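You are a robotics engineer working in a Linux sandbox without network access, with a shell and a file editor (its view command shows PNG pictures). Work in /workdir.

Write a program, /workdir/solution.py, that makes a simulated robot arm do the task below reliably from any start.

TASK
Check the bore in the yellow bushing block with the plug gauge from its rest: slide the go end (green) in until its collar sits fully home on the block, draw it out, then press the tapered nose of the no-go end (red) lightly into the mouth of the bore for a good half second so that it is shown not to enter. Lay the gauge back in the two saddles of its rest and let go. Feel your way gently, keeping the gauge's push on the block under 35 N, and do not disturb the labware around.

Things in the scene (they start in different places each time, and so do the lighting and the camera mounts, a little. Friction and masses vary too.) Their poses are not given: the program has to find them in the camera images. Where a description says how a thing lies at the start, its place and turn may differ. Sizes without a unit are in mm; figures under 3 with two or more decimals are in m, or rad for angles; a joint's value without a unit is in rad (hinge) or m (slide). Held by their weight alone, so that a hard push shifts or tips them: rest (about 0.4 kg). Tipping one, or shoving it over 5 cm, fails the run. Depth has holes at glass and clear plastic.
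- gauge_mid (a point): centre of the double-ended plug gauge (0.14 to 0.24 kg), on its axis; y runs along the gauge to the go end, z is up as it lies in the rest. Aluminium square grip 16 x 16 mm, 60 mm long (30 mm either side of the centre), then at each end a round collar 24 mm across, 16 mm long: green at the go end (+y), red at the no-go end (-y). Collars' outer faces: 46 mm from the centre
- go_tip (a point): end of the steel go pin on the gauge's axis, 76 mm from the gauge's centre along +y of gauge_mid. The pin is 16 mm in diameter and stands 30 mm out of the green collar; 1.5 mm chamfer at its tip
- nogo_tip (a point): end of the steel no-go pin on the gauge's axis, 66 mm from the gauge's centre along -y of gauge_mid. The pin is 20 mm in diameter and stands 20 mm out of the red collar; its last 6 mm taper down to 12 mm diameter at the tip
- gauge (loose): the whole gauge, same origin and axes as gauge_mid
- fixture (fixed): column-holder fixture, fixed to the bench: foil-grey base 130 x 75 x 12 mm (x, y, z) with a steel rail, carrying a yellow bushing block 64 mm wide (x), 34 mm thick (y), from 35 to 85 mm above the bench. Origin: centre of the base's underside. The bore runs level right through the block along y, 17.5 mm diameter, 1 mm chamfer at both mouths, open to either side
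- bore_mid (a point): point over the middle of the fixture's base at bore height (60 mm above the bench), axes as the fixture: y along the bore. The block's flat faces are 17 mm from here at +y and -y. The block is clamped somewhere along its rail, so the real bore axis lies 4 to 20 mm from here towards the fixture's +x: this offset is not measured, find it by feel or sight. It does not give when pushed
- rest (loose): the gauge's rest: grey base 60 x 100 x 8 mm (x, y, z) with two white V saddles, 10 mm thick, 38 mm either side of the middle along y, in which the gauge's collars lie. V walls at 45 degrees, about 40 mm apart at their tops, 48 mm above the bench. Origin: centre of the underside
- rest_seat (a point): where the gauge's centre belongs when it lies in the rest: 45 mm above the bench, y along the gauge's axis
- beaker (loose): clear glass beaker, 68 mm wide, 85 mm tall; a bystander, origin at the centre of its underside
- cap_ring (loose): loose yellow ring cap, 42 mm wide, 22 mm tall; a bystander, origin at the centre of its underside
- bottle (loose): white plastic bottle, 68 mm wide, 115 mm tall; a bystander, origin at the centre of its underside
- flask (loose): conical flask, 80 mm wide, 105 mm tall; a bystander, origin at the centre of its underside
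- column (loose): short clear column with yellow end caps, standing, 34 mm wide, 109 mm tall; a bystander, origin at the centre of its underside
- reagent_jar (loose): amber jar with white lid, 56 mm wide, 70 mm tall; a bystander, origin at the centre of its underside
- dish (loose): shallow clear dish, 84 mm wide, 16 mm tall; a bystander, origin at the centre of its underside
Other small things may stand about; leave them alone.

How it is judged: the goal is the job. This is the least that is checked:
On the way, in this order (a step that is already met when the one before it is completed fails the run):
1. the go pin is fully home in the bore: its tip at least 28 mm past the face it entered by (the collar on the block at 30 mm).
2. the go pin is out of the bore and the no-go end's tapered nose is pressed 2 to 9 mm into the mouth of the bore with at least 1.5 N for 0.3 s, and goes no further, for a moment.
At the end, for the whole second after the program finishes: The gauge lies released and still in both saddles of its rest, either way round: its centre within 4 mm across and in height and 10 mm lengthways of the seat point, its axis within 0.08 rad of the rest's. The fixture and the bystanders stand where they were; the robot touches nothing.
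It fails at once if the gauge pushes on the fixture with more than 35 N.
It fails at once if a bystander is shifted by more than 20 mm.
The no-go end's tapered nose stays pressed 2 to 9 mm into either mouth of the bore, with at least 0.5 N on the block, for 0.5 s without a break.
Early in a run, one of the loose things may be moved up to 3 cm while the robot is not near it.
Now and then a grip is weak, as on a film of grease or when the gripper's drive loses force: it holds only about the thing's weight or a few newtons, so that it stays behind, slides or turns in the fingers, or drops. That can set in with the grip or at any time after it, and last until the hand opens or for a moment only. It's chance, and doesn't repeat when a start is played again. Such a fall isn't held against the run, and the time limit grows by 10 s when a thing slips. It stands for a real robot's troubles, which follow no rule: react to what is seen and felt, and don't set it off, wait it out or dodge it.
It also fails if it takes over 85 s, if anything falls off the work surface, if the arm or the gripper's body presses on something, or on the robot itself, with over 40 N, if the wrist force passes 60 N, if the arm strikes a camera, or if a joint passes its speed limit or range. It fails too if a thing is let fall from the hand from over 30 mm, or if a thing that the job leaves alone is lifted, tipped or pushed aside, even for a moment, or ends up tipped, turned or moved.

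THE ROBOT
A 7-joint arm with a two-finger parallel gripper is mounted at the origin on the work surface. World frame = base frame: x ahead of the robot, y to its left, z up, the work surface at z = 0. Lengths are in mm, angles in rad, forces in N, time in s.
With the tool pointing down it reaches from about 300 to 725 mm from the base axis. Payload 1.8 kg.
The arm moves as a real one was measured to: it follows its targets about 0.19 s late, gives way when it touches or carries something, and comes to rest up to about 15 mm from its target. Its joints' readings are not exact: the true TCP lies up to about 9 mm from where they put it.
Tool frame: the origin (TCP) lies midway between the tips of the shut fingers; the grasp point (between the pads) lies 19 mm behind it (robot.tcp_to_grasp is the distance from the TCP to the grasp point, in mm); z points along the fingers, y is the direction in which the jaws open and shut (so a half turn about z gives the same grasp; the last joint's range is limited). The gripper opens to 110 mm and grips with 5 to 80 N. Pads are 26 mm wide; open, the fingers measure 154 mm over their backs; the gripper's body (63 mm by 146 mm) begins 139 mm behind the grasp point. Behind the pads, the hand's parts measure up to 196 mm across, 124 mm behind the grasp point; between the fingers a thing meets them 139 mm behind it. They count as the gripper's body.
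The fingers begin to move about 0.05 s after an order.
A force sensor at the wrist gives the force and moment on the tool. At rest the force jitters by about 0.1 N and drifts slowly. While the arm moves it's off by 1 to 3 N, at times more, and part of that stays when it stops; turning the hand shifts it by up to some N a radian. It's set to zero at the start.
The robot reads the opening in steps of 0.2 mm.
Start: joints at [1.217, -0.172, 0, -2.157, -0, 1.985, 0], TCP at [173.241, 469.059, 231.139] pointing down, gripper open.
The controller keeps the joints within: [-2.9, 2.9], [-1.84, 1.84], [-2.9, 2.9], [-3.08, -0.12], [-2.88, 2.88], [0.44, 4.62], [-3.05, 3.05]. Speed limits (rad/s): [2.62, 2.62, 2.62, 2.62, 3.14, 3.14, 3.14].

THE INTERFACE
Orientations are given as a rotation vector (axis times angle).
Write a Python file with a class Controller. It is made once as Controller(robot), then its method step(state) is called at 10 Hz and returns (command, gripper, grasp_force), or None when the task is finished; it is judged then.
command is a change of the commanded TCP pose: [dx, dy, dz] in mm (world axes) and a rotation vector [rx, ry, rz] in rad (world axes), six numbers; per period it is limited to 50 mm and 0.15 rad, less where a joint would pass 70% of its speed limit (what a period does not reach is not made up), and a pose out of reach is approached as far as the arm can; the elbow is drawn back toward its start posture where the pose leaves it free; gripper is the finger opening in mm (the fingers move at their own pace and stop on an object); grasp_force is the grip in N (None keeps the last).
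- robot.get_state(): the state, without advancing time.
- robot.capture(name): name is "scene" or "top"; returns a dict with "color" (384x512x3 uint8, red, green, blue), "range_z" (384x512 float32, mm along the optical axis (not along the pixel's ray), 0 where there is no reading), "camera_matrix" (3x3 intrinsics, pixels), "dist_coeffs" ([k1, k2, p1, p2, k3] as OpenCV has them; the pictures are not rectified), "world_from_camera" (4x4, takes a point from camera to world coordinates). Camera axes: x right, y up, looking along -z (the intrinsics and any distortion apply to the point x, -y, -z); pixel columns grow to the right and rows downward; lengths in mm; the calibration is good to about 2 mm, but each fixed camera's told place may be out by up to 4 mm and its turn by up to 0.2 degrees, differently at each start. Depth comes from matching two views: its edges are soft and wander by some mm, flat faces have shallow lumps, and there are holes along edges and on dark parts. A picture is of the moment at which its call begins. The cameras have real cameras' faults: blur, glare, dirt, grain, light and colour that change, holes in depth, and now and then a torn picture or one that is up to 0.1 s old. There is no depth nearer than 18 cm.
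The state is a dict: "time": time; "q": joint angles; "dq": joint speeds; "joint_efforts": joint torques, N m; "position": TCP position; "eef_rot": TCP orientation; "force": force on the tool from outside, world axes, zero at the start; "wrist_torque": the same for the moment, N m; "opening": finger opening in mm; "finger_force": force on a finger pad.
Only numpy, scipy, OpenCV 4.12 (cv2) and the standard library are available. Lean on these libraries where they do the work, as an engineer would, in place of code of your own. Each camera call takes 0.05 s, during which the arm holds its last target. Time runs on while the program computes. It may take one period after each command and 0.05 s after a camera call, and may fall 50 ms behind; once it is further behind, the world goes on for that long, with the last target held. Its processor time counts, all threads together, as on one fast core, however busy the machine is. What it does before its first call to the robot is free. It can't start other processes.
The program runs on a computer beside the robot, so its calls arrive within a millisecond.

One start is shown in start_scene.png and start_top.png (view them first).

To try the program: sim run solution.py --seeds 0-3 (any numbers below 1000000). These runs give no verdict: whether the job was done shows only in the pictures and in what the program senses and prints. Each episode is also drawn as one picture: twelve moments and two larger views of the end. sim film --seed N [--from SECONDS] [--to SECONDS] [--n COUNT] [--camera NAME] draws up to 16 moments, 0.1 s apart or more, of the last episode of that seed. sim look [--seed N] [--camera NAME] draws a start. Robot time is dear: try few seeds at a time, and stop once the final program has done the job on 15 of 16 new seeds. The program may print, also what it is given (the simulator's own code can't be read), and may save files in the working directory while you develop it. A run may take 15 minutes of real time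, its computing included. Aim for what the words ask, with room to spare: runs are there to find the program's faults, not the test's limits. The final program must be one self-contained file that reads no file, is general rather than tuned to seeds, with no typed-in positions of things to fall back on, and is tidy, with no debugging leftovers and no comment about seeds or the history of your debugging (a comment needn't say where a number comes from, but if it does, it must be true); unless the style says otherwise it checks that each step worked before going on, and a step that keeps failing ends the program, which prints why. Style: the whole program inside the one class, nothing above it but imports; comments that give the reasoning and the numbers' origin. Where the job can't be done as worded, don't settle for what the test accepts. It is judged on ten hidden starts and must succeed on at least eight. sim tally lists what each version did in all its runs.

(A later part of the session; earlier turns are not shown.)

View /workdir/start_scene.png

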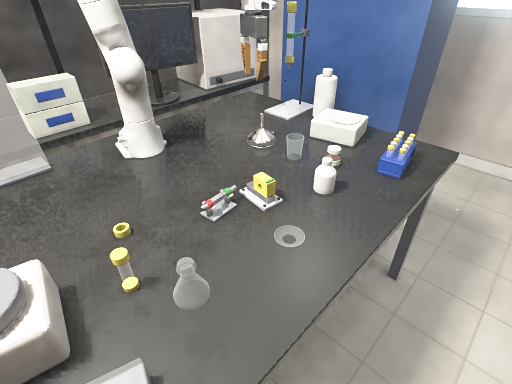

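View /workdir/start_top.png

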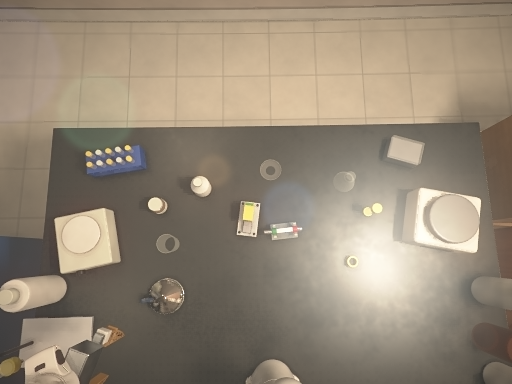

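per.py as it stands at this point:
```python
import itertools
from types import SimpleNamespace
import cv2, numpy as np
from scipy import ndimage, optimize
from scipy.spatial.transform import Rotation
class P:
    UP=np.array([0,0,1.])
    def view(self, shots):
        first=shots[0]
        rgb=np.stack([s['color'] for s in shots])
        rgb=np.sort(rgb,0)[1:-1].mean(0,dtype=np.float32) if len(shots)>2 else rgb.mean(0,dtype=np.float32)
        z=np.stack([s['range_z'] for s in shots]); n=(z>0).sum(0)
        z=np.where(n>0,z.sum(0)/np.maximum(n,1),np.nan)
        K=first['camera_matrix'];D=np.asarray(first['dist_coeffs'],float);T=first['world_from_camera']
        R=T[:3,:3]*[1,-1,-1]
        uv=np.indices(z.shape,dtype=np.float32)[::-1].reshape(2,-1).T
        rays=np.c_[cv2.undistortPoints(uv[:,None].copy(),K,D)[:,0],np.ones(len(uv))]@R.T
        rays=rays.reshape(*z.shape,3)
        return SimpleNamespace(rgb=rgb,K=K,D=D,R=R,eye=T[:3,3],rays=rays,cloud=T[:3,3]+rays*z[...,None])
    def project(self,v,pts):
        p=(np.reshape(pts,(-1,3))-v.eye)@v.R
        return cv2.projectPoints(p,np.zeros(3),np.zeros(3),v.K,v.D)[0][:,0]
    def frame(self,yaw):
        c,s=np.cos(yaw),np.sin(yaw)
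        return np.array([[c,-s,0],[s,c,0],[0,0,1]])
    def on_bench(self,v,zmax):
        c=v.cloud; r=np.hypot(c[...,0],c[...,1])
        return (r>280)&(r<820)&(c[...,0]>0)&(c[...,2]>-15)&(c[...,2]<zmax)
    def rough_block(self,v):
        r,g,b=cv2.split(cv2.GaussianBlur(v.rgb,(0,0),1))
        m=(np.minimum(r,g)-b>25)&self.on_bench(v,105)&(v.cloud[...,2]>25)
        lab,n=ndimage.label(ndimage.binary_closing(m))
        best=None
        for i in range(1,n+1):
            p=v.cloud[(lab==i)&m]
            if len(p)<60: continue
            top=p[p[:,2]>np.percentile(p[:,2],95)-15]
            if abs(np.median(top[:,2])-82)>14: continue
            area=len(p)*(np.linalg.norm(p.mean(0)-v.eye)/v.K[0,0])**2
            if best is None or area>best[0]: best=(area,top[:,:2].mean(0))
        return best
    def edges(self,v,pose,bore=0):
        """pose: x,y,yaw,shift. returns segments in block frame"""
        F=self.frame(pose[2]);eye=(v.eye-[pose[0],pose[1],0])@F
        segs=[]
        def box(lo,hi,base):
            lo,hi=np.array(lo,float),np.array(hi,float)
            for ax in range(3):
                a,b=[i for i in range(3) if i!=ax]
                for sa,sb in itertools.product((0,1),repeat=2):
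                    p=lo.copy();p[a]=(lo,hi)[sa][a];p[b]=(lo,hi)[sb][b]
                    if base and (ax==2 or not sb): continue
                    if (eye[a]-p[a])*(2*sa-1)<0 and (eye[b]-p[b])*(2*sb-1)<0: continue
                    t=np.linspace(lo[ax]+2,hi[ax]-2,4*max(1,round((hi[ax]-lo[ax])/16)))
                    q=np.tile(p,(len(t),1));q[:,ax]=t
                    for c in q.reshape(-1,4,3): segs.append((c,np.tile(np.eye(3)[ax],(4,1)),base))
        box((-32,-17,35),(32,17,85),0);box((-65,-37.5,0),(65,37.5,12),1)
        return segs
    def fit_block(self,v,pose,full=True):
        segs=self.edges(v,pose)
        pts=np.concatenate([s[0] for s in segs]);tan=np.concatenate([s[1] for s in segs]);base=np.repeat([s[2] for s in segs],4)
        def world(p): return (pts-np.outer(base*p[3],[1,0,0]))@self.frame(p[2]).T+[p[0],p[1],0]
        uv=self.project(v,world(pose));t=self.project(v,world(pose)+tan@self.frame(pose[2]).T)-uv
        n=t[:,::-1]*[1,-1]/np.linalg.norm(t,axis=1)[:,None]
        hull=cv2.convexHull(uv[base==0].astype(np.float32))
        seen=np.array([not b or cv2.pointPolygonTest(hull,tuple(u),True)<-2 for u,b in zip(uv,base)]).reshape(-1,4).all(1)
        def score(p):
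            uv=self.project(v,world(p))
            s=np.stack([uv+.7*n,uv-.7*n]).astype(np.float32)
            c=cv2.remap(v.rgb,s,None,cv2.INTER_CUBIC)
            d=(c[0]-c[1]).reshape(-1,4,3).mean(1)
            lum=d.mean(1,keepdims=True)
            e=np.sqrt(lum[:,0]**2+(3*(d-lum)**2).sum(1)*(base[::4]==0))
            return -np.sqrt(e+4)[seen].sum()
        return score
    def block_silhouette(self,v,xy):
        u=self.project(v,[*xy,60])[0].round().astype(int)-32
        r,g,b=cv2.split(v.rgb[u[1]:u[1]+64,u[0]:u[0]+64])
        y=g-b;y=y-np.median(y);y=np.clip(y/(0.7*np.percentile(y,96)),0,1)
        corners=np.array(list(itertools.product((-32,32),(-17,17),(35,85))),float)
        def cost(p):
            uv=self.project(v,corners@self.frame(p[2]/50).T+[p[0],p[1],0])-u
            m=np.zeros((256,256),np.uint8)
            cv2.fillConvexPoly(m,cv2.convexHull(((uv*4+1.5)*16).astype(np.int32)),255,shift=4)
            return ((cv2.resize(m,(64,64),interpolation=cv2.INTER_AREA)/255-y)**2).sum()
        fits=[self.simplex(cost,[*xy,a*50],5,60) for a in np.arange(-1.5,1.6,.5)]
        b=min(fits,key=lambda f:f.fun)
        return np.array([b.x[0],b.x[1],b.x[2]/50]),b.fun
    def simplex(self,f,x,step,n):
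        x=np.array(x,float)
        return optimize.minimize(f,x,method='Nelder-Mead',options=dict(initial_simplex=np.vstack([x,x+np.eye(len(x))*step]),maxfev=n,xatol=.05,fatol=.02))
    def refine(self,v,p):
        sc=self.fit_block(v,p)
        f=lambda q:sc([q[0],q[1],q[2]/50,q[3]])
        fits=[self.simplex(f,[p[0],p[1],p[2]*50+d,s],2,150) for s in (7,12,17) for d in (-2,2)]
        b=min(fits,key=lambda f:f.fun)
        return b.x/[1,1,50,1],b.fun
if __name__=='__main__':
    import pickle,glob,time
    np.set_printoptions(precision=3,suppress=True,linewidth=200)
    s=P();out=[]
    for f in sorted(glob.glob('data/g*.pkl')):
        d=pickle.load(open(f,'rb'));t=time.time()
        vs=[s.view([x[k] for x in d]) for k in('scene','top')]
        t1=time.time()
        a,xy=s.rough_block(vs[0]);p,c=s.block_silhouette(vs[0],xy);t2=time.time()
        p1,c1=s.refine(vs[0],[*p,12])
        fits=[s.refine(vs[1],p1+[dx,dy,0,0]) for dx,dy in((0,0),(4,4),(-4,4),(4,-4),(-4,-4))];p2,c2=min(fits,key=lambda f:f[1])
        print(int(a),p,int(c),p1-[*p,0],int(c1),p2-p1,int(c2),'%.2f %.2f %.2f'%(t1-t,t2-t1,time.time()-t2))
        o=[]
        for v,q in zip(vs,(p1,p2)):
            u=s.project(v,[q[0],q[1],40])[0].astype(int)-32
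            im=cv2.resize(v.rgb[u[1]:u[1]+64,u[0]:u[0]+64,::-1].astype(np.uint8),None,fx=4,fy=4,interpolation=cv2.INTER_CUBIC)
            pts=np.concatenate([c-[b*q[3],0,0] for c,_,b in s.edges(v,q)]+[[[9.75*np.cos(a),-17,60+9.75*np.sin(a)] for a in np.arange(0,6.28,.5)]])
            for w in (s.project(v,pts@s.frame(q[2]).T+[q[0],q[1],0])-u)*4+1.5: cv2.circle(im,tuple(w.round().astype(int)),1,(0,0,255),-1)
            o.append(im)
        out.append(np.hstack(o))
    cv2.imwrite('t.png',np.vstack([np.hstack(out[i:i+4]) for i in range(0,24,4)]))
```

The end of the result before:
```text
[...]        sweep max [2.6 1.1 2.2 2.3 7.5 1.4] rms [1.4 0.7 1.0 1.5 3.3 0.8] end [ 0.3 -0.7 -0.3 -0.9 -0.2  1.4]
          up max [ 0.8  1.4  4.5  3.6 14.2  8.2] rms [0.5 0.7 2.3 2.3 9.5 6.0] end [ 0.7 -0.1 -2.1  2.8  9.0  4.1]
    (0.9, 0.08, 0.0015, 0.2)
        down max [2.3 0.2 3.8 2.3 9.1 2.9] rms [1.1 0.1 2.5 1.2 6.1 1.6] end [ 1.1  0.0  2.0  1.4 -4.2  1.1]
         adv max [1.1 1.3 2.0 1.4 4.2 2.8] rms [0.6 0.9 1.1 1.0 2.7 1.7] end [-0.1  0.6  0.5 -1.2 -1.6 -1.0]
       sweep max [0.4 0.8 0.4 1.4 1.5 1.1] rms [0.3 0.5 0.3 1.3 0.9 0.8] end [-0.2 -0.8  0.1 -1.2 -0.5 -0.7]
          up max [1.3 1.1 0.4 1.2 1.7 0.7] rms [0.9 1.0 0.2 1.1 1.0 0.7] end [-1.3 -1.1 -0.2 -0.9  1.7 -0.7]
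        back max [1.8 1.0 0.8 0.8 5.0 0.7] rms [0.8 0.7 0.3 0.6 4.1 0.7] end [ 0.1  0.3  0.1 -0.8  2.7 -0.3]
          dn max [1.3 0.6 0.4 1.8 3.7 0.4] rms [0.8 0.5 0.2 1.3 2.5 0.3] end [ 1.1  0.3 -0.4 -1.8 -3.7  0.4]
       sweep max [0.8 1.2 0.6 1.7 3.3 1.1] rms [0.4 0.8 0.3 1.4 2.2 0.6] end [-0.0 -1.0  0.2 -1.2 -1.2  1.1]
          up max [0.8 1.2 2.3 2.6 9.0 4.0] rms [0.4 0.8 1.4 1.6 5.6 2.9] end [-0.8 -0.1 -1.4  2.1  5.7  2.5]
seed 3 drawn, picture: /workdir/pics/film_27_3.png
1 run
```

```bash
cd /workdir; cat > solution.py <<'E'
import itertools
from collections import deque
from types import SimpleNamespace

import cv2
import numpy as np
from scipy import ndimage, optimize
from scipy.spatial.transform import Rotation


class Controller:
    """Checks a bore with a go / no-go plug gauge.

    The cameras place things to a few mm, which is too coarse for a pin with 1.5 mm of play, so
    each end of the gauge is brought lightly against the block beside the bore and slid along the
    face until it drops in. The face touched on the way is the zero for the depth of entry.

    Places of things are kept as the scene camera sees them. Gripping the gauge where it was seen
    ties the arm's readings to that camera (self.offset), so the errors of both largely cancel.
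    A pose is (x, y, z, tilt about x, tilt about y, heading) of the point between the pads.
    The job is a generator that yields once per control period. Units: mm, rad, N, s.
    """

    class Trouble(Exception):
        """A step did not work, and may be tried again."""

    class Slipped(Trouble):
        """The gauge is still in the hand, but no longer where it was gripped."""

    class Dropped(Trouble):
        """The gauge is not in the hand."""

    # Sizes from the task's description.
    SEAT_Z, BORE_Z, BLOCK_TOP, HALF_THICKNESS = 45.0, 60.0, 85.0, 17.0
    COLLAR_R, GRIP_WIDTH = 12.0, 16.0
    # sign: the end of the gauge's axis; tip: distance from its centre; depth: entry when seated.
    # The nose's taper (radius 6 to 10 over 6 mm) meets the 8.75 mm bore radius 4.1 mm from its
    # tip, at the bottom of the 1 mm chamfer. Forces are well between the 1.5 N and 35 N limits.
    GO = SimpleNamespace(name="go", sign=1, tip=76.0, depth=30.0, force=8.0)
    NO_GO = SimpleNamespace(name="no-go", sign=-1, tip=66.0, depth=5.1, force=6.0)

    DT = 0.1
    UP = np.array([0.0, 0.0, 1.0])
    GRIP_FORCE = 60.0
    OPEN = 52.0       # 18 mm either side of the grip covers the camera's and the arm's errors
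    TOUCH = 3.0       # force for feeling along the face: clear of the sensor's noise when creeping
    STANDOFF = 12.0   # from tip to face before an approach
    PULL_OUT = 26.0   # from tip to face before lifting: clear even if the gauge slid 17 mm

    # Arm model, used only to offset joint friction, which alone leaves about 5 mm of dead band.
    # Links are (a, d in m, twist in quarter turns) and reproduce the reported TCP; stiffnesses
    # and friction torques are round figures that agree with logged joint torques.
    LINKS = ((0, .333, 0), (0, 0, -1), (0, .316, 1), (.0825, 0, 1), (-.0825, .384, -1),
             (0, 0, 1), (.088, 0, 1))
    FLANGE = 0.107
    JOINT_STIFFNESS = np.diag([40.0, 30, 50, 25, 35, 25, 10])
    FLANGE_STIFFNESS = np.diag([400.0, 400, 400, 15, 15, 15])
    FRICTION = np.array([0.36, 1.1, 0.36, 0.8, 0.54, 0.45, 0.34])

    def __init__(self, robot):
        self.robot = robot
        self.to_tcp = np.array([0.0, 0.0, robot.tcp_to_grasp])
        self.ref = None             # pose wanted
        self.trim = np.zeros(6)     # integral of the pose error
        self.pushing = None         # direction in which force, not position, is controlled
        self.opening = self.OPEN
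        self.grip_force = self.GRIP_FORCE
        self.holding = False
        self.zero = np.zeros(3)     # force reading with nothing touched
        self.job = self.run()

    def step(self, state):
        self.sense(state)
        try:
            next(self.job)
        except StopIteration:
            return None
        return self.servo(), self.opening, self.grip_force

    def say(self, text):
        print(f"{self.state['time']:5.1f} s  {text}")

    # ------------------------------------------------------------------ the job

    def run(self):
        """Do the steps in order; after trouble, get a sound grip again and go on from there."""
        ends = [self.GO, self.NO_GO]
        surveyed = reseat = False
        for tries_left in range(6, -1, -1):
            try:
                if not surveyed:
                    self.survey()
                    surveyed = True
                if self.holding and reseat:
                    yield from self.lay_down()
                if not self.holding:
                    from_rest = yield from self.pick_up()
                    if ends and not from_rest:
                        yield from self.lay_down()
                        yield from self.pick_up()
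                reseat = False
                while ends and tries_left:
                    yield from self.try_end(ends)
                yield from self.lay_down()
                self.check_seated()
                self.say("gave up, gauge put back" if ends else "done: bore checked, gauge in its rest")
                return
            except self.Trouble as trouble:
                self.say(trouble)
                self.pushing = None
                reseat = isinstance(trouble, self.Slipped)
                self.holding &= not isinstance(trouble, self.Dropped)
            yield
        self.say("stopped: too many steps failed")

    def pick_up(self):
        """Grip the gauge by its middle. Returns whether it lay in its rest."""
        self.opening = self.OPEN
        yield from self.travel(self.gauge.centre + self.aim, self.gauge.heading, period=np.pi)
        yield from self.wait(2)
        self.gauge = self.find_gauge(self.look("scene", 3))
        centre, heading = self.gauge.centre, self.gauge.heading + self.aim_heading
        goal = self.pose(centre + self.aim, self.hand_heading(heading, centre, np.pi))
        self.tare()
        yield from self.move(goal, guard=8.0)
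        yield from self.settle()
        yield from self.close_centred()
        self.flip = np.pi * round((heading - goal[5]) / np.pi)
        self.offset = self.x[:3] - centre
        self.holding = True
        if self.seat is None:
            self.seat = SimpleNamespace(centre=centre, heading=heading)
        self.say(f"gauge gripped {self.offset.round(1)}")
        return self.in_seat(self.gauge)

    def close_centred(self):
        """Close slowly, and centre the hand on the gauge when the first pad touches it.

        Closing off centre would drag the gauge up the wall of its V or shift the rest, and its
        height and place in the hand would then be unknown. A sideways touch shows best in the
        wrist's moment, as the fingertips are some 0.3 m from the sensor.
        """
        along, across = self.axes(self.ref[5])[:2]
        moment = self.state["wrist_torque"] @ along
        while self.opening > self.GRIP_WIDTH + 1:
            self.opening -= 2.4
            yield
            felt = self.state["wrist_torque"] @ along - moment
            if abs(felt) > 0.15:
                shift = -np.sign(felt) * (self.state["opening"] - self.GRIP_WIDTH) / 2
                self.opening = self.state["opening"] + 3
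                yield from self.move(self.pose(self.x[:3] + shift * across, self.ref[5]))
                yield from self.settle()
                break
            moment += 0.3 * felt
        while self.opening > self.GRIP_WIDTH - 4:
            self.opening -= 4 if self.opening > self.GRIP_WIDTH + 6 else 2.4
            yield
        self.opening = 0.0
        yield from self.wait(2)
        if not 10 < self.state["opening"] < 18:
            raise self.Dropped(f"fingers closed to {self.state['opening']:.1f} mm, not on the grip")

    def try_end(self, ends):
        """Seat the first of the ends in the bore, strike it off the list, and draw it out."""
        end = ends[0]
        heading = self.choose_approach(end)
        axis, side = self.axes(heading)[:2]
        face = self.block.centre - axis * (self.HALF_THICKNESS + end.tip)
        # Start well beside the bore, so that the flat of the tip is sure to meet the face.
        start = face - axis * self.STANDOFF + side * 10
        yield from self.carry(start, heading + (end.sign < 0) * np.pi)
        yield from self.move(self.pose(start + self.offset, self.ref[5]), guard=10.0)
        yield from self.settle()
        self.tare()
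        face = face + self.offset
        try:
            yield from self.seat_end(end, face, axis, side)
            ends.pop(0)
        except self.Dropped:
            raise
        except self.Trouble:
            yield from self.draw_out(face, axis)
            raise
        yield from self.draw_out(face, axis)

    def seat_end(self, end, face, axis, side):
        """face: where the hand should be when the tip is at the middle of the bore's mouth."""
        def depth():
            return (self.x[:3] - face) @ axis

        yield from self.press(axis, self.TOUCH, 20.0, lambda: depth() > 12)
        if depth() > 12:
            if end is self.NO_GO:
                raise self.Slipped("the hand went on past the block's face")
        else:
            self.say(f"face at {depth():.1f}")
            face += axis * depth()
            yield from self.search(face, axis, side, depth)
        yield from self.press(axis, end.force, 25.0, lambda: depth() > end.depth + 3, give=True)
        if depth() < end.depth - 1.5:
            yield from self.press(axis, 14.0, 15.0, lambda: depth() > end.depth + 3, give=True)
        if depth() > end.depth + 3:
            raise self.Slipped(f"the gauge slid in the fingers under the {end.name} end's push")

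        # Hold for a second: twice what the no-go end needs, and the go end is surely home.
        for _ in range(10 if end is self.NO_GO else 3):
            self.lean(axis, end.force, 15.0, give=True)
            yield from self.wait(1)
            if abs(depth() - end.depth) > (1.5 if end is self.GO else 2.0) or self.push(axis) < 2.5:
                raise self.Trouble(f"{end.name} end not seated: {depth():.1f} mm in, "
                                   f"{self.push(axis):.1f} N")
        miss = self.x[:3] - face - axis * depth()
        self.say(f"{end.name} end seated {depth():.1f} mm in with {self.push(axis):.1f} N"
                 f" miss {miss @ side:.1f} {miss[2]:.1f}")
        self.offset += miss

    def search(self, face, axis, side, depth):
        """Slide the tip over the face in level rows until it sinks into the mouth.

        The chamfers catch a tip within 3.25 mm of the bore's axis, so rows 3.5 mm apart overlap.
        """
        for row, height in enumerate((0.0, 3.5, -3.5, 7.0, -7.0)):
            way = -1 if row % 2 == 0 else 1
            for across in (-10 * way, 10 * way):
                goal = face + side * across + self.UP * height
                while True:
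                    left = goal - self.ref[:3]
                    left -= axis * (left @ axis)
                    if np.linalg.norm(left) < 0.1:
                        break
                    self.ref[:3] += left * min(1, 1.1 / np.linalg.norm(left))
                    self.lean(axis, self.TOUCH, 15.0)
                    yield from self.wait(1)
                    if depth() > 1.2:
                        self.ref[:3] = self.x[:3] + axis * ((self.ref - self.x)[:3] @ axis)
                        return
        raise self.Slipped("the bore's mouth is not where the gauge should have met it")

    def draw_out(self, face, axis):
        """Back straight away from the block, giving way sideways so that the pin cannot bind."""
        self.pushing = axis
        self.ref[:3] += axis * ((self.x - self.ref)[:3] @ axis)
        while (depth := (self.ref[:3] - face) @ axis) > -self.PULL_OUT:
            pull = max(0.0, -self.push(axis))
            if pull > 20:
                raise self.Trouble("the gauge is stuck in the bore")
            self.ref[:3] -= axis * (3.5 if depth > -4 else 6.0) * max(0.2, 1 - pull / 12)
            if depth > 0:
                self.give_way(axis)
            yield from self.wait(1)
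        self.pushing = None

    def lay_down(self):
        """Lower the gauge until the saddles bear it, let go and rise."""
        here = self.ref[5] + self.flip
        heading = self.seat.heading + np.pi * round((here - self.seat.heading) / np.pi)
        yield from self.carry(self.seat.centre, heading, strict=False)
        seat = self.seat.centre + self.offset
        yield from self.move(self.pose(seat + self.UP * 10, self.ref[5]), guard=8.0)
        yield from self.settle()
        self.tare()
        # 3.5 N is a little more than the gauge weighs; giving way lets the Vs centre it.
        yield from self.press(-self.UP, 3.5, 20.0, lambda: self.x[2] < seat[2] - 12, give=True)
        self.say(f"laid {(self.x[:3] - seat).round(1)}")
        self.holding = False
        self.pushing = None
        self.ref[:3] = self.x[:3]
        yield from self.wait(2)
        for self.opening in (15.0, 17.0, 20.0, 30.0, self.OPEN):
            yield
        yield from self.move(self.pose(self.ref[:3] + self.UP * 95, self.ref[5]))
        yield from self.wait(3)
        self.gauge = self.find_gauge(self.look("scene", 3))

    def in_seat(self, gauge):
        miss = self.axes(self.seat.heading) @ (gauge.centre - self.seat.centre)
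        turn = np.sin(gauge.heading - self.seat.heading)
        self.say(f"seat {miss.round(1)} {turn:.3f}")
        return abs(miss[0]) < 7 and np.hypot(*miss[1:]) < 7 and abs(turn) < 0.1

    def check_seated(self):
        if not self.in_seat(self.gauge):
            raise self.Trouble("the gauge does not lie properly in its rest")

    # ------------------------------------------------------------------ where there is room

    def choose_approach(self, end):
        """Heading in which to push this end into the bore, from whichever side has room.

        Of two sides with room, the one that needs no half turn of the hand is taken.
        """
        def merit(heading):
            axis, side = self.axes(heading)[:2]
            reach = self.HALF_THICKNESS + self.GO.tip + self.NO_GO.tip + self.PULL_OUT
            points = self.obstacles[:, :2] - self.block.centre[:2]
            if self.seat is not None:
                saddles = np.array(list(itertools.product((-43, 43), (-25, 0, 25))))
                saddles = saddles @ self.axes(self.seat.heading)[:2, :2]
                points = np.vstack([points, saddles + (self.seat.centre - self.block.centre)[:2]])
            back, across = -points @ axis[:2], np.abs(points @ side[:2])
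            # The gauge sweeps a lane 24 mm to either side; the fingers, in its middle, 40 mm.
            half_width = np.where((back > 45) & (back < reach - 50), 40, 24)
            room = np.hypot(back - np.clip(back, 0, reach), np.maximum(across - half_width, 0))
            no_turn = np.cos(heading - self.ref[5] - self.flip) * end.sign > 0
            self.say(f"room {heading:.2f} {room.min():.0f}")
            return min(room.min(), 35.0) + 5 * no_turn

        return max(self.block.heading, self.block.heading + np.pi, key=merit)

    def clear_height(self, goal):
        """Height at which the fingertips pass 20 mm over the block and all else on the way."""
        path = np.linspace(self.ref[:2], goal[:2], 12)
        near = np.linalg.norm(self.obstacles[:, None, :2] - path, axis=2).min(1) < 100
        return self.obstacles[near, 2].max(initial=self.BLOCK_TOP) + self.to_tcp[2] + 26

    # ------------------------------------------------------------------ motions

    def wait(self, periods):
        """Let time pass, watching that a held gauge is still between the fingers."""
        for _ in range(periods):
            yield
            if self.holding and self.state["opening"] < 8:
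                raise self.Dropped("the gauge has left the fingers")

    def follow(self, *legs, guard=20.0):
        """Add up smooth legs, each (change of pose, start, duration); overlaps round corners."""
        origin = self.ref.copy()
        for tick in range(1, int(np.ceil(max(t + d for _, t, d in legs) / self.DT)) + 1):
            self.ref = origin + sum(
                change * (1 - np.cos(np.pi * np.clip((tick * self.DT - t) / d, 0, 1))) / 2
                for change, t, d in legs)
            yield from self.wait(1)
            if np.linalg.norm(self.force) > guard:
                self.ref[:3] = self.x[:3]
                raise self.Trouble("the hand met something on its way")

    @staticmethod
    def duration(change):
        """Time for a smooth leg within 300 mm/s, 700 mm/s^2 and 1.3 rad/s."""
        length = np.linalg.norm(change[:3])
        return max(0.3, np.pi / 2 * length / 300, np.pi * np.sqrt(length / 1400),
                   np.pi / 2 * abs(change[5]) / 1.3)

    def move(self, goal, guard=20.0):
        change = goal - self.ref
        yield from self.follow((change, 0, self.duration(change)), guard=guard)

    def travel(self, place, heading, period=2 * np.pi):
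        """Go over everything to hover above a place."""
        goal = self.pose(place, self.hand_heading(heading, place, period))
        cruise = max(self.clear_height(goal), self.ref[2])
        rise, sink = np.zeros((2, 6))
        rise[2] = cruise - self.ref[2]
        level = goal - self.ref
        level[2] = 0
        here, self.ref = self.ref, goal
        sink[2] = min(0, self.clear_height(goal) - cruise)
        self.ref = here
        start = 0.75 * self.duration(rise) if rise[2] > 5 else 0
        yield from self.follow((rise, 0, self.duration(rise)), (level, start, self.duration(level)),
                               (sink, start + 0.75 * self.duration(level), self.duration(sink)))

    def carry(self, centre, heading, strict=True):
        """Bring the gauge above a place, and see there how it sits in the fingers."""
        yield from self.travel(centre + self.offset, heading - self.flip)
        yield from self.wait(3)
        along, up = self.find_held(self.look("scene", 3))
        self.say(f"held {along:.1f} {up:.1f}")
        self.offset -= along * self.axes(heading)[0]
        if strict and abs(up) > 6:
            raise self.Slipped(f"the gauge has sunk or tilted in the fingers ({up:.0f} mm)")

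    def settle(self):
        """Wait for the arm to come within 0.8 mm of the wanted pose, but 1.5 s at most."""
        yield from self.wait(3)
        for _ in range(12):
            error = self.ref - self.x
            if np.linalg.norm(error[:3]) < 0.8 and np.linalg.norm(error[3:]) < 0.008:
                break
            yield from self.wait(1)

    def tare(self):
        self.zero = np.median(self.readings, axis=0)
        self.force = self.readings[-1] - self.zero

    def push(self, axis):
        return -self.force @ axis

    def lean(self, axis, force, speed, give=False):
        """One period of force control: the arm is a spring of about 0.4 N/mm, wound up by moving on."""
        self.pushing = axis
        self.ref[:3] += axis * speed * self.DT * np.clip(1 - self.push(axis) / force, -1, 1)
        if give:
            self.give_way(axis)

    def give_way(self, axis):
        sideways = self.force - axis * (self.force @ axis)
        size = np.linalg.norm(sideways)
        if size > 0.6:
            self.ref[:3] += sideways / size * min(0.35 * (size - 0.6), 1.0)

    def press(self, axis, force, speed, too_far, give=False):
        """Advance until the hand stands still against most of the force, or has gone too far."""
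        trail = deque(maxlen=3)
        for _ in range(70):
            self.lean(axis, force, speed, give)
            yield from self.wait(1)
            trail.append(self.x[:3] @ axis)
            stands = len(trail) == 3 and np.ptp(trail) < 0.3
            if too_far() or (stands and self.push(axis) > 0.75 * force):
                return
        raise self.Trouble("the push did not come to rest")

    # ------------------------------------------------------------------ the arm

    @staticmethod
    def axes(heading):
        """Rows: along the heading, to its left, up."""
        return Rotation.from_euler("z", -heading).as_matrix()

    @staticmethod
    def pose(place, heading):
        return np.array([*place, 0.0, 0.0, heading])

    @staticmethod
    def attitude(pose):
        return Rotation.from_rotvec([*pose[3:5], 0]) * Rotation.from_euler("xz", [np.pi, pose[5]])

    def hand_heading(self, heading, place, period):
        """Of the equivalent headings, one that is near and keeps the last joint off its limits.

        The last joint is in mid range when the hand's x axis points away from the base.
        """
        options = heading + period * np.arange(-4, 5)
        twist = np.abs(options - np.arctan2(place[1], place[0]))
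        return options[np.argmin(np.abs(options - self.ref[5]) + 20 * np.maximum(twist - 2.3, 0))]

    def sense(self, state):
        self.state = state
        turn = Rotation.from_rotvec(state["eef_rot"])
        heading = np.arctan2(*turn.apply([1, 0, 0])[1::-1]) if self.ref is None else self.ref[5]
        self.x = self.pose(state["position"] - turn.apply(self.to_tcp), heading)
        self.x[3:] += (turn * self.attitude(self.x).inv()).as_rotvec()
        if self.ref is None:
            self.ref, self.sent = self.x.copy(), self.x.copy()
            self.past = deque([self.x.copy()] * 3, maxlen=3)
            self.readings = deque(maxlen=3)
        self.readings.append(np.array(state["force"]))
        self.force = self.readings[-1] - self.zero

    def arm_model(self):
        """The Jacobian, and the change of target that yields one N m at each joint."""
        turn, origin, joints = np.eye(3), np.zeros(3), []
        for (a, d, twist), q in zip(self.LINKS, self.state["q"]):
            origin = origin + turn[:, 0] * a
            turn = turn @ Rotation.from_euler("XZ", [twist * np.pi / 2, q]).as_matrix()
            origin = origin + turn[:, 2] * d
            joints.append((turn[:, 2], origin))
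        axes, origins = np.array(joints).transpose(1, 0, 2)
        flange = np.hstack([np.cross(axes, origin + turn[:, 2] * self.FLANGE - origins), axes]).T
        jacobian = np.hstack([np.cross(axes, self.x[:3] - origins * 1000), axes]).T
        stiffness = self.JOINT_STIFFNESS + flange.T @ self.FLANGE_STIFFNESS @ flange
        return jacobian, jacobian @ np.linalg.inv(stiffness)

    def servo(self):
        """The command that brings the measured pose, not merely the arm's target, to self.ref."""
        # The arm shows a target 2.8 periods after it is sent, so compare with that older one.
        error = 0.8 * self.past[0] + 0.2 * self.past[1] - self.x
        advance = self.ref - self.past[2]
        self.past.append(self.ref.copy())
        jacobian, compliance = self.arm_model()
        target = self.ref.copy()
        if self.pushing is not None:
            # Lagging behind in this direction is what makes the force: leave it alone, but
            # offset the bending in the other directions that the force would bring.
            axis = np.r_[self.pushing, 0, 0, 0]
            error -= axis * (error @ axis)
            bend = compliance @ jacobian.T @ axis / 1000 * max(0.0, self.push(self.pushing))
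            target += bend - axis * (bend @ axis)
        limit = np.repeat([4.0, 0.012], 3)
        error = np.clip(error, -limit, limit)
        if np.ptp(np.array(self.past)[:, :3], axis=0).max() < 6:
            self.trim = np.clip(self.trim + 0.15 * error, -4 * limit, 4 * limit)
        wanted = np.linalg.pinv(jacobian) @ (2 * advance + error)
        target += self.trim + 0.2 * error + compliance @ (self.FRICTION * np.tanh(wanted / 0.002))
        new, old = self.attitude(target), self.attitude(self.sent)
        shift = target[:3] - self.sent[:3] + new.apply(self.to_tcp) - old.apply(self.to_tcp)
        self.sent = target
        return np.r_[shift, (new * old.inv()).as_rotvec()]

    # ------------------------------------------------------------------ seeing

    def survey(self):
        """Find the block, the gauge and what stands about, while the arm hides none of them."""
        scene, top = self.look("scene", 5), self.look("top", 4)
        self.block = self.find_block(scene, top)
        self.seat = None
        self.gauge = self.find_gauge(scene)
        # The two cameras err independently, so the hand aims between what they say, unless
        # glare spoils the top picture.
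        self.aim, self.aim_heading = np.zeros(3), 0.0
        second = self.fit_gauge(top, self.gauge.centre, self.gauge.heading)
        if second.match > 0.7:
            self.aim = 0.6 * (second.centre - self.gauge.centre)
            self.aim_heading = 0.6 * (second.heading - self.gauge.heading)
        self.obstacles = self.find_obstacles(top)

    def look(self, camera, count):
        """Several pictures merged; the darkest and brightest of each pixel go, and tears with them."""
        shots = [self.robot.capture(camera) for _ in range(count)]
        colours = np.stack([shot["color"] for shot in shots])
        rgb = (colours.sum(0, dtype=np.float32) - colours.min(0) - colours.max(0)) / (count - 2)
        ranges = np.stack([shot["range_z"] for shot in shots])
        readings = (ranges > 0).sum(0)
        depth = np.where(readings > 0, ranges.sum(0) / np.maximum(readings, 1), np.nan)
        mount = shots[0]["world_from_camera"]
        view = SimpleNamespace(rgb=rgb, eye=mount[:3, 3], turn=mount[:3, :3] * [1, -1, -1],
                               matrix=shots[0]["camera_matrix"],
                               distortion=np.asarray(shots[0]["dist_coeffs"], float))
        pixels = np.indices(depth.shape, np.float32)[::-1].reshape(2, -1).T.copy()
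        flat = cv2.undistortPoints(pixels[:, None], view.matrix, view.distortion)[:, 0]
        view.rays = (flat @ view.turn[:, :2].T + view.turn[:, 2]).reshape(*depth.shape, 3)
        view.cloud = view.eye + view.rays * depth[..., None]
        return view

    @staticmethod
    def project(view, points):
        local = (np.reshape(points, (-1, 3)) - view.eye) @ view.turn
        return cv2.projectPoints(local, np.zeros(3), np.zeros(3), view.matrix, view.distortion)[0][:, 0]

    def window(self, view, point):
        """The 64 pixel square round a point, and its top left corner."""
        corner = self.project(view, point)[0].round() - 32
        return cv2.getRectSubPix(view.rgb, (64, 64), tuple(corner + 31.5)), corner

    @staticmethod
    def paint(outlines, colours):
        """Convex shapes drawn in order into a window, at four times its resolution."""
        canvas = np.zeros((256, 256, 3), np.uint8)
        for outline, colour in zip(outlines, colours):
            hull = cv2.convexHull(((outline * 4 + 1.5) * 16).astype(np.int32))
            cv2.fillConvexPoly(canvas, hull, colour, shift=4)
        return cv2.resize(canvas, (64, 64), interpolation=cv2.INTER_AREA).astype(np.float32) / 255

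    @staticmethod
    def minimise(cost, starts, steps, evaluations=120):
        """The best of simplex searches from several starts."""
        simplex = np.vstack([np.zeros(len(steps)), np.diag(steps)])
        return min((optimize.minimize(cost, start, method="Nelder-Mead", options=dict(
            initial_simplex=start + simplex, maxfev=evaluations)) for start in np.array(starts)),
            key=lambda fit: fit.fun)

    @staticmethod
    def in_reach(points):
        radius = np.hypot(points[..., 0], points[..., 1])
        return (radius > 250) & (radius < 900) & (points[..., 0] > 0) & (points[..., 2] > -15)

    def find_block(self, scene, top):
        """The middle of the bore and its heading."""
        # The block is the largest yellow thing whose top is about 85 mm high.
        red, green, blue = cv2.split(cv2.GaussianBlur(scene.rgb, (0, 0), 1))
        height = scene.cloud[..., 2]
        yellow = (np.minimum(red, green) - blue > 25) & self.in_reach(scene.cloud)
        yellow &= (height > 25) & (height < 105)
        labels, _ = ndimage.label(ndimage.binary_closing(yellow))
        candidates = []
        for label, box in enumerate(ndimage.find_objects(labels), 1):
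            points = scene.cloud[box][(labels[box] == label) & yellow[box]]
            if len(points) >= 60:
                upper = points[points[:, 2] > np.percentile(points[:, 2], 95) - 15].mean(0)
                if abs(upper[2] - 80) < 16:
                    candidates.append((len(points) * np.sum((upper - scene.eye) ** 2), *upper[:2]))
        if not candidates:
            raise self.Trouble("the yellow block is not to be seen")
        rough = max(candidates)[1:]

        # Depth is lumpy, so the place comes from the colour picture and the known heights:
        # first from the yellow outline, then from the edges of the block and of its base.
        patch, corner = self.window(scene, [*rough, self.BORE_Z])
        tint = patch[..., 1] - patch[..., 2]
        tint -= np.median(tint)
        tint = np.clip(tint / (0.7 * np.percentile(tint, 96)), 0, 1)
        box = np.array(list(itertools.product((-17, 17), (-32, 32), (35, 85))))

        def outline_cost(p):
            outline = self.project(scene, box @ self.axes(p[2]) + [*p[:2], 0]) - corner
            return np.sum((self.paint([outline], [255])[..., 0] - tint) ** 2)

        fit = self.minimise(outline_cost, [[*rough, a] for a in np.arange(0.1, np.pi, 0.5)],
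                            [5, 5, 0.1], 60).x
        shifts = (-16, -8, 8, 16)
        cost = self.edge_cost(scene, fit, with_block=True)
        fit = self.minimise(cost, [[*fit, s] for s in shifts], [2, 2, 0.03, 3], 150).x

        # The base's outline from above gives the best heading, if glare leaves it visible.
        base_cost = self.edge_cost(top, fit, with_block=False)
        above = self.minimise(lambda p: base_cost([*p, fit[3]]),
                              fit[:3] + [[x, y, 0] for x in (-6, 0, 6) for y in (-5, 5)], [3, 3, 0.03])
        heading = fit[2]
        self.say(f"block {fit.round(3)} {(above.x - fit[:3]).round(3)} {above.fun:.1f}")
        if above.fun < -5 and abs(above.x[2] - heading) < 0.06:
            heading += 0.75 * (above.x[2] - heading)
        return SimpleNamespace(centre=np.array([*fit[:2], self.BORE_Z]), heading=heading)

    def edge_cost(self, view, guess, with_block):
        """Cost of (x, y, heading, shift of the base): minus the contrast across the model's edges."""
        eye = self.axes(guess[2]) @ (view.eye - [*guess[:2], 0])
        rows = []
        for is_base, bounds in enumerate((((-17, 17), (-32, 32), (35, 85)),
                                          ((-37.5, 37.5), (-65, 65), (0, 12)))):
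            for run, ends in itertools.product(range(3), itertools.product((0, 1), repeat=2)):
                others = [k for k in range(3) if k != run]
                facing = any((eye[k] - bounds[k][e]) * (2 * e - 1) > 0 for k, e in zip(others, ends))
                if facing and not (is_base and (run == 2 or ends[1] == 0)):
                    low, high = bounds[run]
                    for value in np.linspace(low + 2, high - 2, 4 * round((high - low) / 16)):
                        point = np.insert([float(bounds[k][e]) for k, e in zip(others, ends)], run, value)
                        rows.append([*point, *np.eye(3)[run], is_base])
        points, tangents, base = np.split(np.array(rows), [3, 6], axis=1)

        def pixels(p, step=0.0):
            local = points + step * tangents + base * [0, p[3], 0]
            return self.project(view, local @ self.axes(p[2]) + [*p[:2], 0])

        start = [*guess[:3], guess[3] if len(guess) > 3 else 0.0]
        normals = (pixels(start, 1.0) - pixels(start))[:, ::-1] * [1, -1]
        normals *= 0.7 / np.linalg.norm(normals, axis=1, keepdims=True)
        block = cv2.convexHull(pixels(start)[base[:, 0] == 0].astype(np.float32))
        used = [cv2.pointPolygonTest(block, tuple(pixel), True) < -2 if is_base else with_block
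                for pixel, is_base in zip(pixels(start), base[:, 0])]
        used = np.reshape(used, (-1, 4)).all(1)

        def cost(p):
            # Runs of four samples are averaged against grain; colour counts only on the block.
            at = pixels(p)
            sides = cv2.remap(view.rgb, np.float32([at + normals, at - normals]), None, cv2.INTER_CUBIC)
            step = (sides[0] - sides[1]).reshape(-1, 4, 3).mean(1)
            contrast = np.sqrt(step.mean(1) ** 2 + 9 * step.var(1) * (1 - base[::4, 0]))
            return -np.sqrt(contrast + 4)[used].mean()

        return cost

    @staticmethod
    def collar_tints(rgb):
        """Greenness and redness; the orange of the fingers counts as neither."""
        red, green, blue = cv2.split(rgb)
        return green - np.maximum(red, blue), red - np.maximum(green, blue) - 1.5 * np.abs(green - blue)

    def find_gauge(self, view):
        """The gauge is a green and a red spot 76 mm apart."""
        region = self.in_reach(view.cloud) & (view.cloud[..., 2] < 100)
        spots = []
        for tint in self.collar_tints(cv2.GaussianBlur(view.rgb, (0, 0), 1)):
            tint -= np.median(tint[region])
            labels, _ = ndimage.label((tint > 10) & region)
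            spots.append([])
            for label, box in enumerate(ndimage.find_objects(labels), 1):
                inside = labels[box] == label
                if 5 <= inside.sum() <= 250:
                    weights = tint[box][inside]
                    spots[-1].append((weights.sum(), np.average(view.cloud[box][inside], 0, weights)))
        fits = []
        for (_, green), (_, red) in itertools.product(*spots):
            if abs(np.linalg.norm(green - red) - 76) < 18:
                centre = (green + red) / 2
                centre[2] = self.SEAT_Z if centre[2] > 30 else self.COLLAR_R
                fits.append(self.fit_gauge(view, centre, np.arctan2(*(green - red)[1::-1])))
        best = max(fits, key=lambda fit: fit.match, default=None)
        if best is None or best.match < 0.5:
            raise self.Trouble("the gauge is not to be seen")
        return best

    def collar_matcher(self, view, near, heading):
        """A function that tells how well each collar of a level gauge matches the picture."""
        patch, corner = self.window(view, near)
        tints = [np.maximum(tint - np.median(tint), 0) for tint in self.collar_tints(patch)]
        angles = np.arange(12) * np.pi / 6

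        def rod(radius, *ends):
            return [[x, radius * np.cos(a), radius * np.sin(a)] for a in angles for x in ends]

        parts = np.array([rod(10, -60, -46), rod(12, -46, -30), rod(9, -30, 30),
                          rod(12, 30, 46), rod(8, 46, 76)])
        colours = [0, (0, 255), 0, 255, 0]
        order = 1 if (view.eye - near) @ self.axes(heading)[0] > 0 else -1

        def match(centre, heading):
            outlines = self.project(view, parts @ self.axes(heading) + centre).reshape(5, -1, 2) - corner
            drawn = cv2.GaussianBlur(self.paint(outlines[::order], colours[::order]), (0, 0), 0.7)
            scores = []
            for shape, tint in zip(cv2.split(drawn), tints):
                around = cv2.dilate(shape, np.ones((7, 7))) > 0.1
                # The added 10 grey levels keep faint smudges from matching well.
                scores.append(np.sum(shape * tint)
                              / (np.linalg.norm(shape) * np.hypot(np.linalg.norm(tint[around]), 40) + 1e-6))
            return scores

        return match

    def fit_gauge(self, view, centre, heading):
        match = self.collar_matcher(view, centre, heading)
        fit = self.minimise(lambda p: -np.mean(match([*p[:2], centre[2]], p[2])),
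                            [[*centre[:2], heading]], [5, 5, 0.1])
        return SimpleNamespace(centre=np.array([*fit.x[:2], centre[2]]), heading=fit.x[2], match=-fit.fun)

    def find_held(self, view):
        """How far the held gauge is from where it should be: along its axis, and upward.

        Only the collar nearer the camera is used, as a finger may hide the other.
        """
        centre, heading = self.x[:3] - self.offset, self.x[5] + self.flip
        axis = self.axes(heading)[0]
        match = self.collar_matcher(view, centre, heading)
        nearer = 0 if (view.eye - centre) @ axis > 0 else 1

        def cost(p):
            return -match(centre + p[0] * axis + p[1] * self.UP, heading)[nearer]

        start = min(itertools.product(range(-28, 29, 7), repeat=2), key=cost)
        fit = self.minimise(cost, [start], [3, 3], 50)
        self.say(f"match {fit.fun:.2f}")
        if -fit.fun < 0.5:
            return 0.0, np.inf
        return fit.x

    def find_obstacles(self, top):
        """Points of whatever stands high enough to be in the way, other than block and gauge."""
        # Glass gives no depth: a sizeable hole is taken for a thing as tall as the flask.
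        holes = ndimage.binary_opening(np.isnan(top.cloud[..., 2]), np.ones((3, 3)))
        glass = top.eye + top.rays[holes] * ((50 - top.eye[2]) / top.rays[holes][:, 2:])
        glass[:, 2] = 105
        solid = ndimage.binary_opening(top.cloud[..., 2] > 32, np.ones((2, 2)))
        points = np.vstack([top.cloud[solid], glass])
        points = points[self.in_reach(points) & (points[:, 2] < 200)]
        for thing, size in ((self.block, (45, 95)), (self.gauge, (95, 45))):
            local = (points - thing.centre) @ self.axes(thing.heading).T
            points = points[(np.abs(local[:, :2]) > size).any(1)]
        return points
E
cat > mkdev.py <<'E'
import sys
src=open('solution.py').read()
src+='''
import pickle,os,time
_C=Controller
class Controller(_C):
    def __init__(s,r):
        super().__init__(r);s.log=[];s.pics=[];s.msgs=[]
    def say(s,t):
        s.msgs.append((s.state['time'],str(t)));super().say(t)
    def look(s,c,n):
        v=super().look(c,n);s.pics.append((s.state['time'],c,v.rgb.astype(np.uint8),v.cloud.astype(np.float16),v.eye,v.turn,v.matrix,v.distortion));return v
    def step(s,st):
        o=super().step(st)
        s.log.append((st,s.x.copy(),s.ref.copy(),s.force.copy(),s.trim.copy()))
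        if o is None or (st['time']>84 and len(s.log)%50==0):
            if not hasattr(s,'fn'): s.fn='data/r%d.pkl'%(time.time()*1000%1e9);print(s.fn)
            pickle.dump((s.log,s.pics,s.msgs),open(s.fn,'wb'))
        return o
'''
if len(sys.argv)>1: src+=open(sys.argv[1]).read()
open('dev.py','w').write(src)
E
cat > lg.py <<'E'
import pickle,sys,numpy as np
np.set_printoptions(precision=1,suppress=True,linewidth=200,floatmode='fixed')
log,pics,msgs=pickle.load(open(sys.argv[1],'rb'));a,b=map(float,sys.argv[2:4]);k=int(sys.argv[4]) if len(sys.argv)>4 else 1
for st,x,r,f,tr in log[::k]:
    if a<=st['time']<=b: print('%.1f'%st['time'],x[:3],(r-x)*[1,1,1,1e3,1e3,1e3],f,st['wrist_torque']*100,'%.1f %.1f'%(st['opening'],st['finger_force']),*[m for t,m in msgs if t==st['time']])
E
python3 mkdev.py; sim run dev.py --seeds 1-2
```

```text
seed 1: stopped at 85.00 s: out of time (85.0 s, 0.38 s of it while the program computed)
  peaks (forces smoothed over 0.04 s; joint_speed as a share of its limit): {'wrist_N': 8.28, 'joint_speed': 0.4}
  printed:
      0.0 s  block [700.252   7.197   1.802   8.801] [-6.723e+00  9.113e+00 -4.000e-03] -11.7
      8.8 s  gauge gripped [-8.4  5.2  0. ]
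      8.8 s  seat [0. 0. 0.] 0.016
      8.8 s  room 1.80 18
      8.8 s  room 4.94 40
     13.3 s  match -0.92
     13.3 s  held 3.3 12.8
     13.3 s  the gauge has sunk or tilted in the fingers (13 mm)
     15.1 s  match -0.91
     15.1 s  held -7.1 7.6
     18.4 s  laid [0.7 0.2 0. ]
     26.2 s  gauge gripped [-8.6  4.1  0.1]
     26.2 s  seat [11.9 13.   0. ] -0.011
     27.7 s  match -0.89
     27.7 s  held 11.3 8.2
     31.3 s  laid [-2.6 -0.3  0.1]
     38.8 s  gauge gripped [-8.4  4.5  0.2]
     38.8 s  seat [11.1 15.5  0. ] -0.039
     38.8 s  room 1.80 18
     38.8 s  room 4.94 40
     40.9 s  match -0.96
     40.9 s  held 19.3 14.0
     40.9 s  the gauge has sunk or tilted in the fingers (14 mm)
     42.6 s  match -0.88
     42.6 s  held -3.7 10.4
     45.5 s  laid [-0.2  0.9 11.1]
     53.8 s  gauge gripped [-6.9  5.8  0.1]
     53.8 s  seat [13.9  4.4  0. ] 0.344
     55.4 s  match -0.88
     55.4 s  held 2.5 1.9
     58.0 s  laid [ 0.2 -0.4  4.3]
     66.6 s  gauge gripped [-4.3  3.7  0.5]
     66.6 s  seat [-2.5  8.3  0. ] -0.119
     66.6 s  room 1.80 18
     66.6 s  room 4.94 40
     68.7 s  match -0.90
     68.7 s  held 5.0 -16.1
     68.7 s  the gauge has sunk or tilted in the fingers (-16 mm)
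     70.5 s  match -0.88
     70.5 s  held -2.8 -18.0
     73.8 s  laid [0.  0.6 1.8]
     82.9 s  gauge gripped [-5.3  3.9  0.5]
     82.9 s  seat [-1.7  6.4  0. ] -0.031
     82.9 s  room 1.80 18
     82.9 s  room 4.94 40
seed 2: ran (42.13 s, 0.33 s of it while the program computed)
  peaks (forces smoothed over 0.04 s; joint_speed as a share of its limit): {'wrist_N': 6.95, 'joint_speed': 0.41}
  printed:
      0.0 s  block [706.73  -51.918   1.365  11.491] [ 4.719e+00 -4.590e-01  3.000e-03] -12.8
      9.3 s  gauge gripped [ 5.5 -1.1 -0.4]
      9.3 s  seat [0. 0. 0.] 0.006
      9.3 s  room 1.37 38
      9.3 s  room 4.51 0
     11.5 s  match -0.99
     11.5 s  held 4.0 -1.8
     15.3 s  face at 2.4
     19.4 s  go end seated 30.4 mm in with 6.4 N miss -1.3 -0.0
     20.8 s  room 1.37 38
     20.8 s  room 4.51 0
     25.5 s  match -0.98
     25.5 s  held -12.8 -4.4
     29.1 s  face at 1.2
     32.0 s  no-go end seated 5.0 mm in with 5.2 N miss 0.4 -0.8
     35.0 s  match -0.97
     35.0 s  held 3.9 -1.2
     38.8 s  laid [ 0.1 -0.4  1.1]
     40.7 s  seat [0.5 2.7 0. ] -0.022
     40.7 s  done: bore checked, gauge in its rest
    data/r225297655.pkl
seed 1 drawn, picture: /workdir/pics/film_29_1.png
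seed 2 drawn, picture: /workdir/pics/film_29_2.png
2 run
```

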